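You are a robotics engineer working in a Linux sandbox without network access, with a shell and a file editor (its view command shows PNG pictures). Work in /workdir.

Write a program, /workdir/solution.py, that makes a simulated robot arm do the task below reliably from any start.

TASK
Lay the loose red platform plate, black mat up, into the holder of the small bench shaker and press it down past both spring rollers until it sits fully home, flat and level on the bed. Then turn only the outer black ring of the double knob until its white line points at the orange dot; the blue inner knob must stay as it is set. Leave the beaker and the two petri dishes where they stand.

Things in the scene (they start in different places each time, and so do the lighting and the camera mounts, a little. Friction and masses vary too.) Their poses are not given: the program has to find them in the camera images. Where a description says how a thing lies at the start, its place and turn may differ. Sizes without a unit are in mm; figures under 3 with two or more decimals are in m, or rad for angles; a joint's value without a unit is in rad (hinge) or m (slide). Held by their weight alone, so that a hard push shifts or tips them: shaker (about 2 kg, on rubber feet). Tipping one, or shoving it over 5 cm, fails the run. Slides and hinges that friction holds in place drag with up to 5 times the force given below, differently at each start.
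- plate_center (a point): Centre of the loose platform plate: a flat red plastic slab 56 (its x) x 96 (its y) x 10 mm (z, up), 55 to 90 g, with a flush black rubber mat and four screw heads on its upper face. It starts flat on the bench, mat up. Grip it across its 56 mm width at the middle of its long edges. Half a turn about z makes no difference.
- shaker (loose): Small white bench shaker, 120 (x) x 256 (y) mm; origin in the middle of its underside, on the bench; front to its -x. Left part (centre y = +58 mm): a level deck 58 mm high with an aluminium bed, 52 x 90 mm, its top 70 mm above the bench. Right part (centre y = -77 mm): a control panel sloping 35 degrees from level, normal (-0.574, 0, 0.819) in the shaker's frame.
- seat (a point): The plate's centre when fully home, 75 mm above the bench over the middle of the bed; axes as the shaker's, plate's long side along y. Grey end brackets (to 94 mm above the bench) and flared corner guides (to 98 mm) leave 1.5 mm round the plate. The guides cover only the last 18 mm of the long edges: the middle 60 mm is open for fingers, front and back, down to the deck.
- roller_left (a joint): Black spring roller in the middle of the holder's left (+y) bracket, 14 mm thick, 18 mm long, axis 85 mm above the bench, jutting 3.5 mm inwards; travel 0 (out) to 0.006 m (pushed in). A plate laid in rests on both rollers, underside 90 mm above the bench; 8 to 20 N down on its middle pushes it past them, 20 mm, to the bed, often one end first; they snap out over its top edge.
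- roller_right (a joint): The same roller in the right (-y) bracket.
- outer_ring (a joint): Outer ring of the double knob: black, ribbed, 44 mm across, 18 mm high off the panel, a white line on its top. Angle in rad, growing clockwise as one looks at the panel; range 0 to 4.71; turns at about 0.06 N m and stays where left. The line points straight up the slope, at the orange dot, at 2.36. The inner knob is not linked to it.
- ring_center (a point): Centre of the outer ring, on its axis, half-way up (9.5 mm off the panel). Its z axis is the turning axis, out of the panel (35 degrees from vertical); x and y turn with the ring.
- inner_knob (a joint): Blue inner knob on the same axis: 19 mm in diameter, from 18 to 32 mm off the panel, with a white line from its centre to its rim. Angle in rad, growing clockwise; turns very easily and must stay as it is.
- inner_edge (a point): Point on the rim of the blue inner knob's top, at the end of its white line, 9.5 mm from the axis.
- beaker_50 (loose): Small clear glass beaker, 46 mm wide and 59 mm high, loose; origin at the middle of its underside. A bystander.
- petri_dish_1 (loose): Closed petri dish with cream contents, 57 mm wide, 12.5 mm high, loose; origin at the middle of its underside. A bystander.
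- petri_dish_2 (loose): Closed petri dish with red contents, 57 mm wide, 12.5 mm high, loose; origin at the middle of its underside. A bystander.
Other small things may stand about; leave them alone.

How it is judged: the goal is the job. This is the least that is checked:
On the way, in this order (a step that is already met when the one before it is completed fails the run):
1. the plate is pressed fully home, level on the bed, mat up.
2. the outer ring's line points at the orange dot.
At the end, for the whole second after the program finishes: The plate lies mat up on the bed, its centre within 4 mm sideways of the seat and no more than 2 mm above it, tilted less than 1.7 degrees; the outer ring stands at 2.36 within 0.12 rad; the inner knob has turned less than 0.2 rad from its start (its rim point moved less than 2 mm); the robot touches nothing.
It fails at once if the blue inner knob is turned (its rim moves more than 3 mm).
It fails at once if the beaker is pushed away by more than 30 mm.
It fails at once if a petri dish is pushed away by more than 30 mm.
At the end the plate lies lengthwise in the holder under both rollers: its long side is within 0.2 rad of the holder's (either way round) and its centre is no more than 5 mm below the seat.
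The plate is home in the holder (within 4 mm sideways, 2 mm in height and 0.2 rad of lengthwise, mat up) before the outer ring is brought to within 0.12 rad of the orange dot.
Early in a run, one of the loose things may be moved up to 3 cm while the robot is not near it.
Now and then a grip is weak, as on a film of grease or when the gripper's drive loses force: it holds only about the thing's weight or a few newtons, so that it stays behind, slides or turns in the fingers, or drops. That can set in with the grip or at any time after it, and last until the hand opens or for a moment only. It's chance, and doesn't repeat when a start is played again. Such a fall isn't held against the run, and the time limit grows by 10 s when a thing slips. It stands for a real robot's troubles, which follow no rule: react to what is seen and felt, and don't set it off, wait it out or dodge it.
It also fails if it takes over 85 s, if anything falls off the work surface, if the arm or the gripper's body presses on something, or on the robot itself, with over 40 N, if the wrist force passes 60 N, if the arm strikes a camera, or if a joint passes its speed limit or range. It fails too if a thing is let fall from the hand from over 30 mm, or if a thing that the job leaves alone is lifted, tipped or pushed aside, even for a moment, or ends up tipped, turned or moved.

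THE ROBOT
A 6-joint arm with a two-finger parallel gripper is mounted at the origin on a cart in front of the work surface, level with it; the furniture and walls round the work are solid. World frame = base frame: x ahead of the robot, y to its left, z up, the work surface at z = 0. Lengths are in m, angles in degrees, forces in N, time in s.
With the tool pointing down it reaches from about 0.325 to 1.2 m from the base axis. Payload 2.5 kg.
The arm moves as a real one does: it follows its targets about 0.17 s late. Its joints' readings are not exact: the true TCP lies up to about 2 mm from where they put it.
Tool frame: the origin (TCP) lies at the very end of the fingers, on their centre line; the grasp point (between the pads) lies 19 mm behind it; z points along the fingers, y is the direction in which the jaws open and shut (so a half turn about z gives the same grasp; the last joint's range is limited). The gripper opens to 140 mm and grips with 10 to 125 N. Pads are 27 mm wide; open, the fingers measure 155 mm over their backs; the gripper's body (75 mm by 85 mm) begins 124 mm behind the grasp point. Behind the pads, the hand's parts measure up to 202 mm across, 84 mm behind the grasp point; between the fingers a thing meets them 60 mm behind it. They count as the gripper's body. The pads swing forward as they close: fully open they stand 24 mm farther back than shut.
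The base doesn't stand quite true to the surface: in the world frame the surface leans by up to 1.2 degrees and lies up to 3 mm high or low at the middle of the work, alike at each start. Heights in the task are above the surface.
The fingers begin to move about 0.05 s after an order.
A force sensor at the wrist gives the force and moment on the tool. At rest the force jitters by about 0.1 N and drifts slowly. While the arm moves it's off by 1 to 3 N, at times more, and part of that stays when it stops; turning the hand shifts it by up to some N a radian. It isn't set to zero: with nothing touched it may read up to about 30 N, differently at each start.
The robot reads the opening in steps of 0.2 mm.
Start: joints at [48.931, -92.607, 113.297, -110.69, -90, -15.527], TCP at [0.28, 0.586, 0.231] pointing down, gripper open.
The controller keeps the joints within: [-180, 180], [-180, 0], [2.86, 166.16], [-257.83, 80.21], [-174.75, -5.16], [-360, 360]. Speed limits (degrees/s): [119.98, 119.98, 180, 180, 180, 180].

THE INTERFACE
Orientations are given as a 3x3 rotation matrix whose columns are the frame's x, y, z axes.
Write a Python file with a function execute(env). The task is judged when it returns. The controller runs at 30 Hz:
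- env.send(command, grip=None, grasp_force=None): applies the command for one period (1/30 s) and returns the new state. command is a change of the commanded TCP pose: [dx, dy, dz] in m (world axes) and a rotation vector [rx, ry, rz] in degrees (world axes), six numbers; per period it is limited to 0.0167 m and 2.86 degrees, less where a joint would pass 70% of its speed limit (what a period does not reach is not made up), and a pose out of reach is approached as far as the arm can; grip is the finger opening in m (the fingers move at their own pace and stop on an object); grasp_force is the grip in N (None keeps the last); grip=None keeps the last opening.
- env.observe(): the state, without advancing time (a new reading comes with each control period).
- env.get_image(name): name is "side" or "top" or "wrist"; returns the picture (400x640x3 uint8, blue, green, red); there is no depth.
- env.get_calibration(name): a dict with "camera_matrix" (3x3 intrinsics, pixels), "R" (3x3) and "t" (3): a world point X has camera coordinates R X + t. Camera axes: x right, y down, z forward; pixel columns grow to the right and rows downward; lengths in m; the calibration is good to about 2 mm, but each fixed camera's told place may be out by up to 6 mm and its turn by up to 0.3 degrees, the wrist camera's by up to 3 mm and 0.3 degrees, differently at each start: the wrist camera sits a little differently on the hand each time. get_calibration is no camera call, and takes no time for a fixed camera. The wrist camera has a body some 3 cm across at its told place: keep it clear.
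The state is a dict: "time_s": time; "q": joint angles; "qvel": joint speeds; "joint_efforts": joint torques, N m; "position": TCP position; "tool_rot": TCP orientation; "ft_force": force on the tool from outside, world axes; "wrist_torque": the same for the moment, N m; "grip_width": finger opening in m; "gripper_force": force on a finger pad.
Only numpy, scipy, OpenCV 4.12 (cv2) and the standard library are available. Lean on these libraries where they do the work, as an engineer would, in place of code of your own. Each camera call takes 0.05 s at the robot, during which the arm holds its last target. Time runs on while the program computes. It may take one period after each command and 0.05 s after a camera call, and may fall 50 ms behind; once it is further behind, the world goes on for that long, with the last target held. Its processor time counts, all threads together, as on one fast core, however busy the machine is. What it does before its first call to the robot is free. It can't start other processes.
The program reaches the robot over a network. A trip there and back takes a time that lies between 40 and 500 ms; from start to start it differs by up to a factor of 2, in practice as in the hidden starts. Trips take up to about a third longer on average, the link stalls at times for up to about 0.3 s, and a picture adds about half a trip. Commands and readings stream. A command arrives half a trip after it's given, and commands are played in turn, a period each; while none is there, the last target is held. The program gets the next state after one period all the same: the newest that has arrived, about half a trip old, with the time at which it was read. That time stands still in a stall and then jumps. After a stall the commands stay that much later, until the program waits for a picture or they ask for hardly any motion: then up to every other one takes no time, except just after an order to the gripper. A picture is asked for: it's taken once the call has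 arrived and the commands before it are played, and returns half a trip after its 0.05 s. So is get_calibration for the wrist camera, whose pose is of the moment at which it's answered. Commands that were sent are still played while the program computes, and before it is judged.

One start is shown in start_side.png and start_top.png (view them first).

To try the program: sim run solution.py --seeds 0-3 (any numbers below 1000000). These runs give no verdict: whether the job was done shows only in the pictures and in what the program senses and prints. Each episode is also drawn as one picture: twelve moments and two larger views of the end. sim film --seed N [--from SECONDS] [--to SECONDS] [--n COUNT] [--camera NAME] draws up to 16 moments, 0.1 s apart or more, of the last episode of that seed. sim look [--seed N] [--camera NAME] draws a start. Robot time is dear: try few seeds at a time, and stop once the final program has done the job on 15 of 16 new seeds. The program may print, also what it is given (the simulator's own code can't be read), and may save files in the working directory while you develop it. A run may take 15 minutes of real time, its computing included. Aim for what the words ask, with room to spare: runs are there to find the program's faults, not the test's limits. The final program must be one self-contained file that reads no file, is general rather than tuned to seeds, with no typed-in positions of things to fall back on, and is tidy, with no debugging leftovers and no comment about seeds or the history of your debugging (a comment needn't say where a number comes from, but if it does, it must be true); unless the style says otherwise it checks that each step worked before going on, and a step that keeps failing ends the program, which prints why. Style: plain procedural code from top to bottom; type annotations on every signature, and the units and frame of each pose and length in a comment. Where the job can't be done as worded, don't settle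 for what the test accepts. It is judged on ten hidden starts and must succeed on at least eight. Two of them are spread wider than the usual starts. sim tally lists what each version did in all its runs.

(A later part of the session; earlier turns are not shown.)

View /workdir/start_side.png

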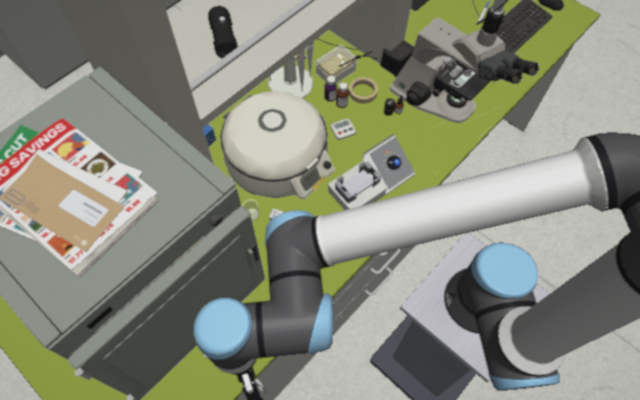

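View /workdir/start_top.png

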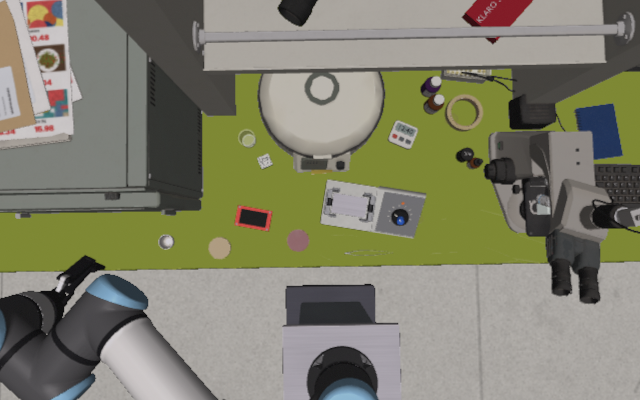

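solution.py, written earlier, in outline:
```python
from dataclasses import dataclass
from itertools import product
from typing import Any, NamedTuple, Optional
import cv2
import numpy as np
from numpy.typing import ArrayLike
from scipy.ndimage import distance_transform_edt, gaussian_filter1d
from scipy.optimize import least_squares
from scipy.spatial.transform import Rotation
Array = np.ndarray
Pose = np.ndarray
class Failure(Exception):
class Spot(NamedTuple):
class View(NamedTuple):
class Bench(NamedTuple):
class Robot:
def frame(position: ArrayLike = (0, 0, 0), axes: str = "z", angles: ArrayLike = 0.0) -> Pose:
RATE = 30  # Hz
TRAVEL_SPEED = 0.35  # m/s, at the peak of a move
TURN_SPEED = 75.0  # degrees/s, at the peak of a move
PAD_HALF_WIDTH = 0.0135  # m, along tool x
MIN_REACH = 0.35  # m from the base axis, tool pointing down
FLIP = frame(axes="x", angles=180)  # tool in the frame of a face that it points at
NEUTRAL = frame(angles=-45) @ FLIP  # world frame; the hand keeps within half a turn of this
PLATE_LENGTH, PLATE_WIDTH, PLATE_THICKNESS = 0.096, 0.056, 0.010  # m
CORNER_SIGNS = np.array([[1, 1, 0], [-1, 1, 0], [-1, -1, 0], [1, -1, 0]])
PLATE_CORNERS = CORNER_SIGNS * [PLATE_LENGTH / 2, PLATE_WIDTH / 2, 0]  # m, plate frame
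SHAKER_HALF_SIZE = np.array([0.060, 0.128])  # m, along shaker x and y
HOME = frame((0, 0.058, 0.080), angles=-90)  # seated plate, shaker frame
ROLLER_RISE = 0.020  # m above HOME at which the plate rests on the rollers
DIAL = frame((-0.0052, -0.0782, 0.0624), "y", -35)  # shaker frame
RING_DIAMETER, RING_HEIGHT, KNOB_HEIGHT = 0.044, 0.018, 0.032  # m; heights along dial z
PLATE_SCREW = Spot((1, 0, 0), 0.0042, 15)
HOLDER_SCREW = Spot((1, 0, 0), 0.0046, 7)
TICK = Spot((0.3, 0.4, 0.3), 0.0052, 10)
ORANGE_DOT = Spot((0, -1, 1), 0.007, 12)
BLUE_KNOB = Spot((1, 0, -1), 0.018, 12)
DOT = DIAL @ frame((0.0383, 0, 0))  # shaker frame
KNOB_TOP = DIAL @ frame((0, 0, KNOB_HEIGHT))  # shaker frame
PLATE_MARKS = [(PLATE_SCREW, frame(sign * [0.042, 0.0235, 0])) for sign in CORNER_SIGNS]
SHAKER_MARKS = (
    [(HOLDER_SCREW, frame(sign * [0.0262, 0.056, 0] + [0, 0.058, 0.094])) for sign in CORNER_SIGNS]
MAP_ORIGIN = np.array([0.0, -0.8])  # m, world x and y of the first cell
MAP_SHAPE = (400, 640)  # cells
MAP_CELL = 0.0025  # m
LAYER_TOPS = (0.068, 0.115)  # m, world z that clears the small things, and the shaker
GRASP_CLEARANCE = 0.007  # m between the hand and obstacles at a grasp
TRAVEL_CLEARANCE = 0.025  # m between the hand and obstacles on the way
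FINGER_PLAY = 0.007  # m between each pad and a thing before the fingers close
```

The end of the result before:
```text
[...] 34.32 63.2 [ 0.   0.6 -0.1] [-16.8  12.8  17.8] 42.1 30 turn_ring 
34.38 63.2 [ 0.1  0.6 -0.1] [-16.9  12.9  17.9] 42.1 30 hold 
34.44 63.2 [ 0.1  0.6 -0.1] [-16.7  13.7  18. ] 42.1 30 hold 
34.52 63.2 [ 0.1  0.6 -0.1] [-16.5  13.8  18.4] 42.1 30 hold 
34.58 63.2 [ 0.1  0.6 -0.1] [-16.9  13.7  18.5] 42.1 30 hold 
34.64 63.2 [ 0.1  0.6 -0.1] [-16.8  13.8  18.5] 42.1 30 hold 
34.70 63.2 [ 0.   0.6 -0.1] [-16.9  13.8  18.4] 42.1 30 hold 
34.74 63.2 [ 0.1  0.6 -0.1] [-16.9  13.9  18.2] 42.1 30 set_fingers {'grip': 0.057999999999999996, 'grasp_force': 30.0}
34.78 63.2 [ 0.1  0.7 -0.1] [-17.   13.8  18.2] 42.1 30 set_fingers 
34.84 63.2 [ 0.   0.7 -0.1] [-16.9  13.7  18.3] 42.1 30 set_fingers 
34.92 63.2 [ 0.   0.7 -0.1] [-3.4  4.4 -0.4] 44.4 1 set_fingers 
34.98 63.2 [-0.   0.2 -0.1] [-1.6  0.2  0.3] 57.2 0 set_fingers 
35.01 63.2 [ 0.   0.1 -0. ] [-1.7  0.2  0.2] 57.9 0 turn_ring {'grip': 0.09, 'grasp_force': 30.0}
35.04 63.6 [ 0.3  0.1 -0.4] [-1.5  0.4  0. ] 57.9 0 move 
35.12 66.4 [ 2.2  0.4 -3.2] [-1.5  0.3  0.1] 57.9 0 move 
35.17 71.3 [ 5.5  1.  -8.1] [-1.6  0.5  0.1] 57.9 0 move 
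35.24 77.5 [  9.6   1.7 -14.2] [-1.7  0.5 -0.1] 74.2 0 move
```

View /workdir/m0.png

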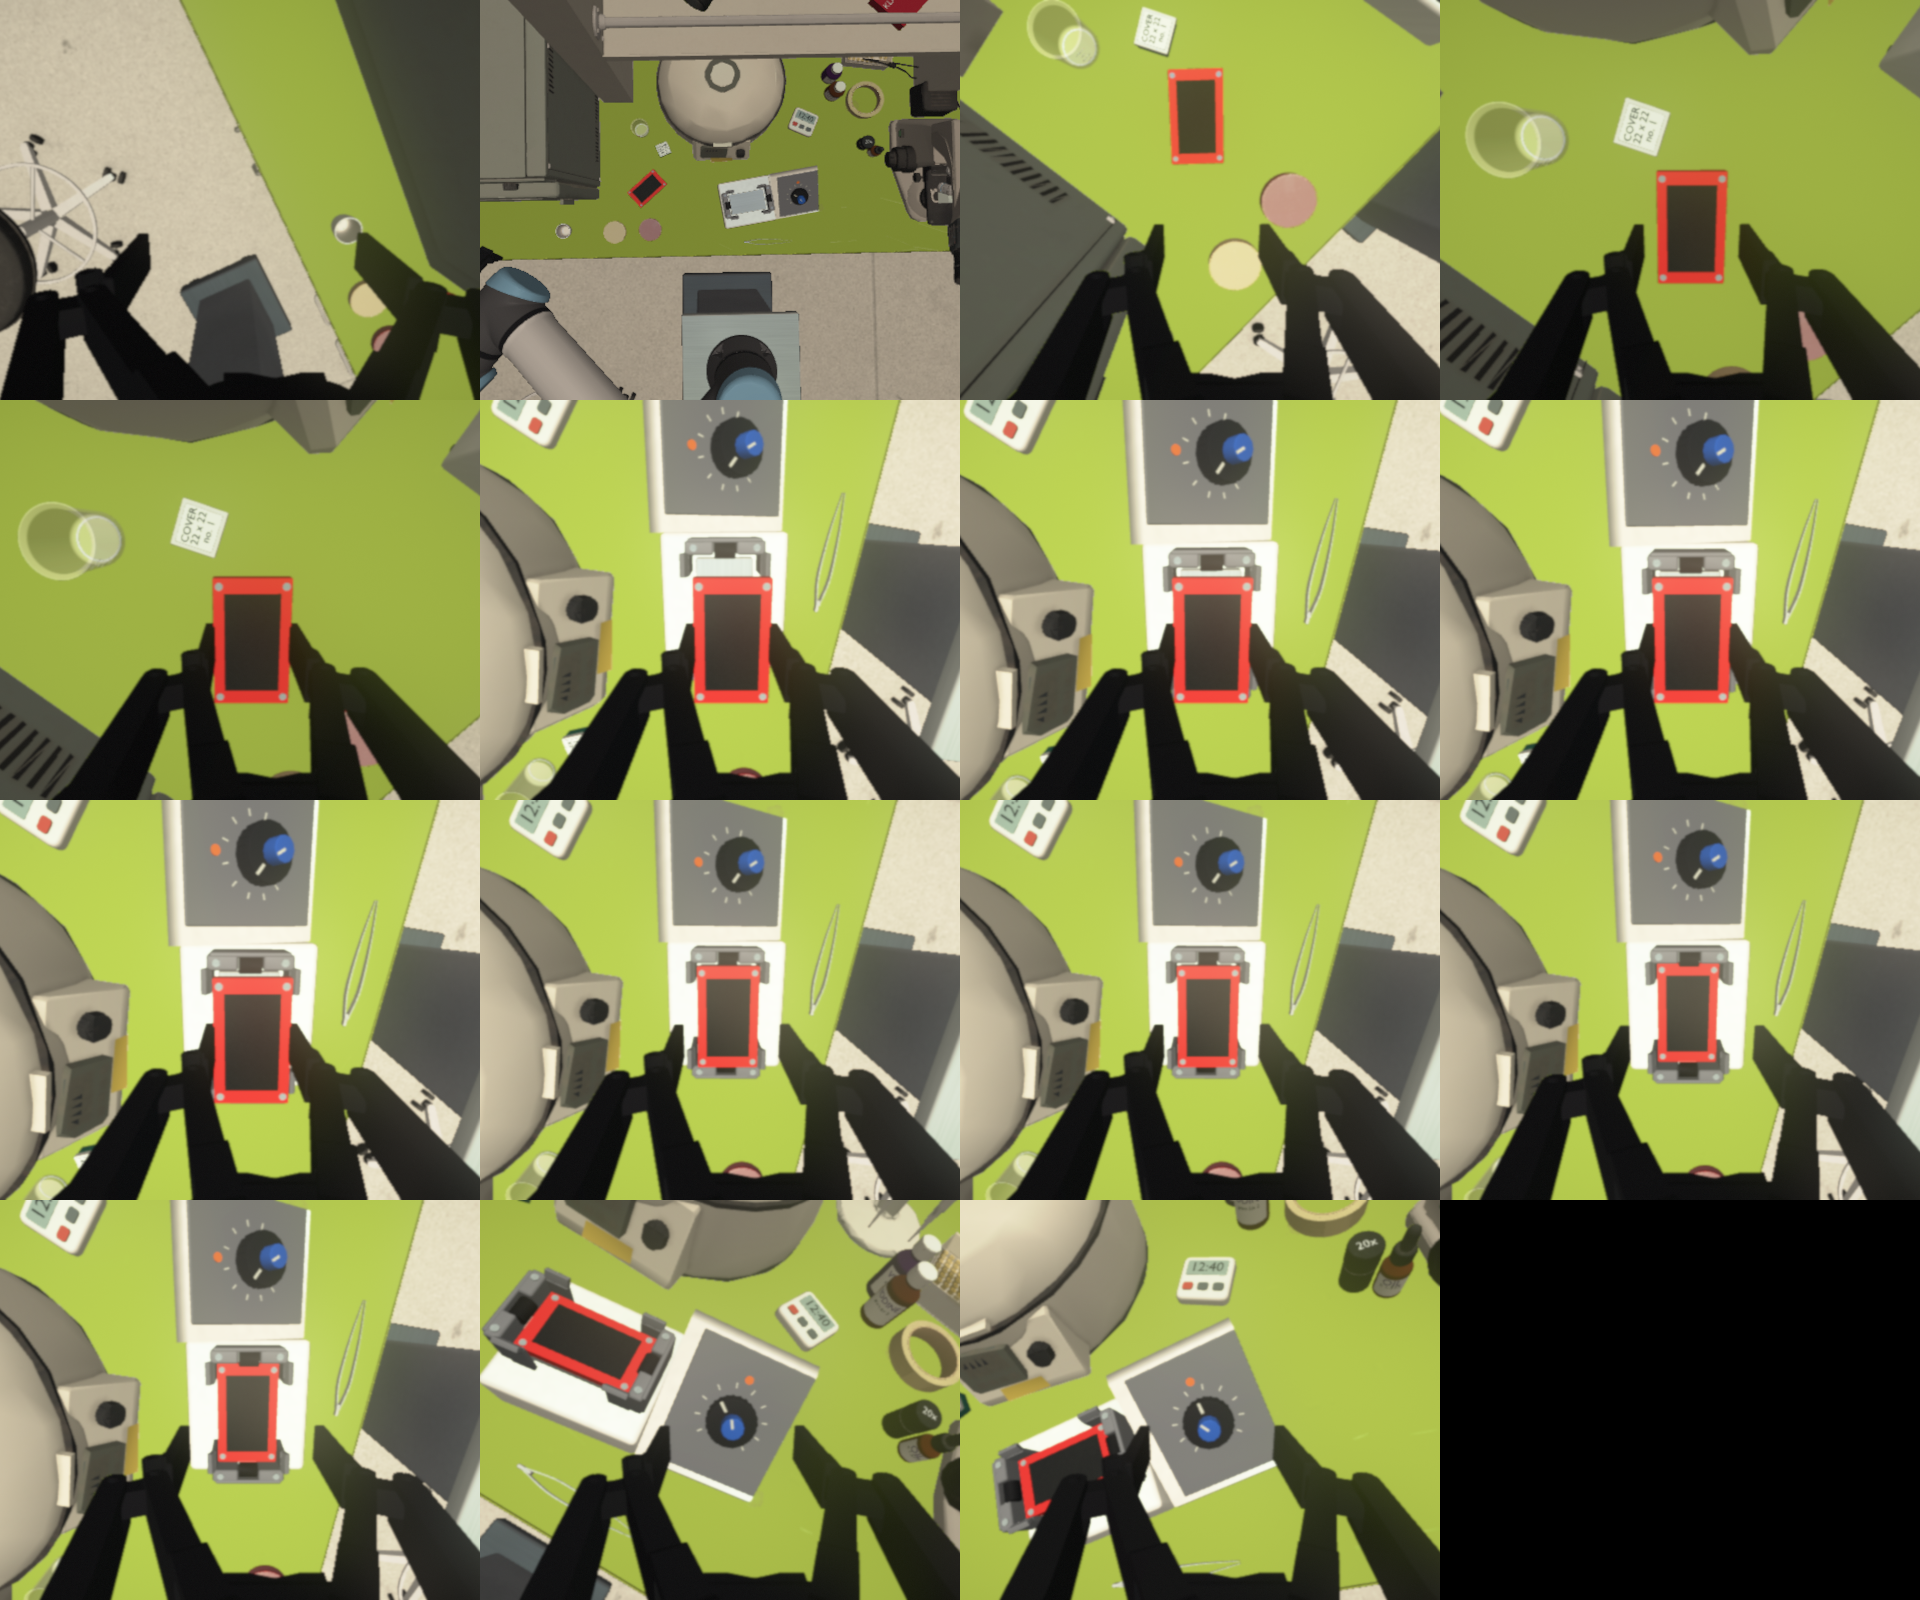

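```bash
cd /workdir; cat > ptail.py <<'E'

def execute(env):
    import pickle
    np.set_printoptions(precision=2,suppress=True,linewidth=170)
    state = env.observe(); calibration = env.get_calibration("wrist"); pose = read_pose(state)
    r = Robot(env, state, pose, np.asarray(calibration["camera_matrix"]), relative(pose, camera_pose(calibration)))
    m0=r.mount; calibrate_mount(r); print('mount',(r.mount-m0)[:3,3]*1e3)
    v=look_from_top(r); p=rough_plate(v); s=rough_shaker(v, unproject(v, v.lens[:2, 2], 0.0), 0.6); b=map_bench(v,p,s)
    order_fingers(r,0.09); travel(r,b,s@raised(HOME,0.06)@FLIP,0.14); S=[]
    for h in (0.06,0.03):
        move(r,s@raised(HOME,h)@FLIP); v=look(r); s=find_shaker(v,s); S.append((v,r.pose,s)); print('shaker',s[:3,3]*1e3,tilt(s))
    set_fingers(r,0.0); move(r,s@raised(HOME,-0.004)@FLIP); settle(r); f=hold(r,.2)
    feel_towards(r,s@raised(HOME,-0.013)@FLIP,0.003,3,f); print('bed touch',relative(s,r.pose)[2,3]*1e3)
    move(r,s@raised(HOME,0.06)@FLIP); order_fingers(r,0.1); d=s@DIAL; A=[];B=[]
    for t in (-90,-30,30,90):
        move(r,ring_hand(d,t,0,RING_STANDOFF)); v=look(r); s=find_shaker(v,s); S.append((v,r.pose,s))
        q=relative(d,s@DIAL@frame((0,0,.012)))[:3,3]*1e3; R=relative(d,r.pose)[:2,:2]; print(t,q,ring_angle(v,s@DIAL)); A.append(np.c_[np.eye(2),R]);B.append(q[:2])
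    x=np.linalg.lstsq(np.vstack(A),np.hstack(B))[0]; print('seen-true in tool',x[2:],'res',np.vstack(A)@x-np.hstack(B))
    pickle.dump([(tuple(v),p,s) for v,p,s in S],open('/workdir/d/c%d.pkl'%(abs(s[1,3])*1e4),'wb'))
E
cat solution.py ptail.py > probe2.py; sim run probe2.py --seeds 2,20,71
```

```text
seed 2: ran (22.94 s, 0.09 s of it while the program computed)
  peaks (forces smoothed over 0.04 s; joint_speed as a share of its limit): {'wrist_N': 28.34, 'joint_speed': 0.55}
  printed:
    mount [ 2.65 -1.28  1.38]
    shaker [ 457.69 -167.11   -4.11] 0.5768085080300481
    shaker [ 457.49 -167.16   -3.91] 0.555703422251704
    bed touch 72.77451193105287
    -90 [ 3.13  0.6  11.63] 67.77652326412867
    -30 [ 2.08 -0.34 11.04] 68.00235147531296
    30 [ 2.75 -1.46 12.31] 67.72736575193575
    90 [ 3.84 -1.7  12.52] 67.64898529511174
    seen-true in tool [-1.17  0.41] res [-0.09  0.02  0.16  0.02 -0.1  -0.03  0.03 -0.01]
seed 20: ran (22.07 s, 0.1 s of it while the program computed)
  peaks (forces smoothed over 0.04 s; joint_speed as a share of its limit): {'wrist_N': 25.75, 'joint_speed': 0.54}
  printed:
    mount [ 0.84 -0.74  2.61]
    shaker [ 458.54 -144.11   -4.29] 0.8407556390015823
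    shaker [ 458.36 -144.22   -4.07] 0.7884803072566483
    bed touch 72.83909073703937
    -90 [ 3.17  0.75 12.5 ] 62.07412444609358
    -30 [ 2.11 -0.   12.21] 62.53211874082512
    30 [ 2.48 -1.14 13.22] 62.062881471954356
    90 [ 3.47 -1.63 13.08] 61.68002052888454
    seen-true in tool [-1.18  0.19] res [-0.04  0.01  0.1   0.01 -0.09 -0.04  0.03  0.02]
seed 71: ran (20.76 s, 0.12 s of it while the program computed)
  peaks (forces smoothed over 0.04 s; joint_speed as a share of its limit): {'wrist_N': 22.95, 'joint_speed': 0.54}
  printed:
    mount [ 1.63 -0.82  1.52]
    shaker [ 457.28 -135.28   -4.01] 0.7189320264552299
    shaker [ 457.13 -135.07   -3.85] 0.8442134650060069
    bed touch 72.68252260980827
    -90 [ 2.96  0.54 12.51] 67.841986595239
    -30 [ 2.26 -0.2  11.88] 68.3798249610518
    30 [ 2.9  -1.13 13.04] 67.99420764241803
    90 [ 3.83 -1.26 12.91] 67.70644526502286
    seen-true in tool [-0.91  0.45] res [-0.03  0.06  0.11 -0.05 -0.09 -0.03  0.    0.03]
seed 2 drawn, picture: /workdir/pics/film_6_2.png
seed 20 drawn, picture: /workdir/pics/film_6_20.png
seed 71 drawn, picture: /workdir/pics/film_6_71.png
3 run
```

```bash
cd /workdir; cat > sfm.py <<'E'
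import pickle,glob
from solution import *
np.set_printoptions(precision=2,suppress=True,linewidth=170)
V=[]
for f in glob.glob('d/c[0-9]*.pkl'): V+=[(View(*v),s) for v,p,s in pickle.load(open(f,'rb'))]
sh,_=pickle.load(open('d/p1.pkl','rb'))
for t,c,im,cal,st in sh:
    if c=='wrist' and t[:4] in('seat','knob'):
        v=View(im.astype('f'),cal['camera_matrix'],camera_pose(cal));V.append((v,find_shaker(v,frame((.464,-.077,0),angles=9))))
O=[]
for i,(v,s) in enumerate(V):
    for j,(sp,pl) in enumerate(SHAKER_MARKS):
        x=find_spot(v,sp,s@pl,.003)
        if x is not None:O.append((i,j,project(v,x)))
I,J,U=map(np.array,zip(*O));print(len(V),np.bincount(J))
def pts(m):
    D=frame(m[1:4],'y',-35);return np.array([*(CORNER_SIGNS*[m[0],.056,0]+[0,.058,.094]),transform(D,[m[4],0,0]),*[transform(D@frame(angles=t),[m[5],0,0]) for t in range(-135,136,30)]])
def res(x):
    P=pts(x[:6]);o=np.zeros_like(U)
    for i,(v,s) in enumerate(V):
        c=x[6+6*i:12+6*i];o[I==i]=project(v,transform(s@frame(c[:3],'xyz',c[3:]*1e3),P[J[I==i]]))
    return (o-U).ravel()
r=least_squares(res,np.r_[.0262,DIAL[:3,3],.0383,.031,np.zeros(6*len(V))],loss='soft_l1',f_scale=.2,x_scale=1e-3)
print(r.x[:6]*1e3,np.median(abs(r.fun)));e=np.hypot(*r.fun.reshape(-1,2).T)
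for j in range(15): print(j,np.sort(e[J==j])[[len(e[J==j])//2,-3,-2,-1]])
cv2.imwrite('m0.png',np.vstack([np.hstack([V[i+k][0].image.astype('u1') for k in(1,2,5)]) for i in (0,6,12)]))
E
python3 sfm.py
```

View /workdir/m0.png

```text
26 [19 19 23 26 26 14 22 25 25 26 26 26 23 26 26]
[ 26.25  -5.19 -78.12  62.36  38.29  30.81] 0.054225940030832476
0 [0.05 0.09 0.15 0.2 ]
1 [0.05 0.09 0.11 0.17]
2 [0.07 0.16 0.18 0.19]
3 [0.07 0.12 0.12 0.2 ]
4 [0.07 0.13 0.13 0.16]
5 [0.25 0.36 0.52 0.66]
6 [0.14 0.56 0.64 0.7 ]
7 [0.17 0.55 0.78 0.98]
8 [0.14 0.25 0.26 0.37]
9 [0.08 0.14 0.28 0.41]
10 [0.08 0.21 0.22 0.34]
11 [0.11 0.23 0.27 0.36]
12 [0.09 0.18 0.2  0.22]
13 [0.1  0.52 0.57 0.89]
14 [0.2  0.44 0.66 1.92]
```

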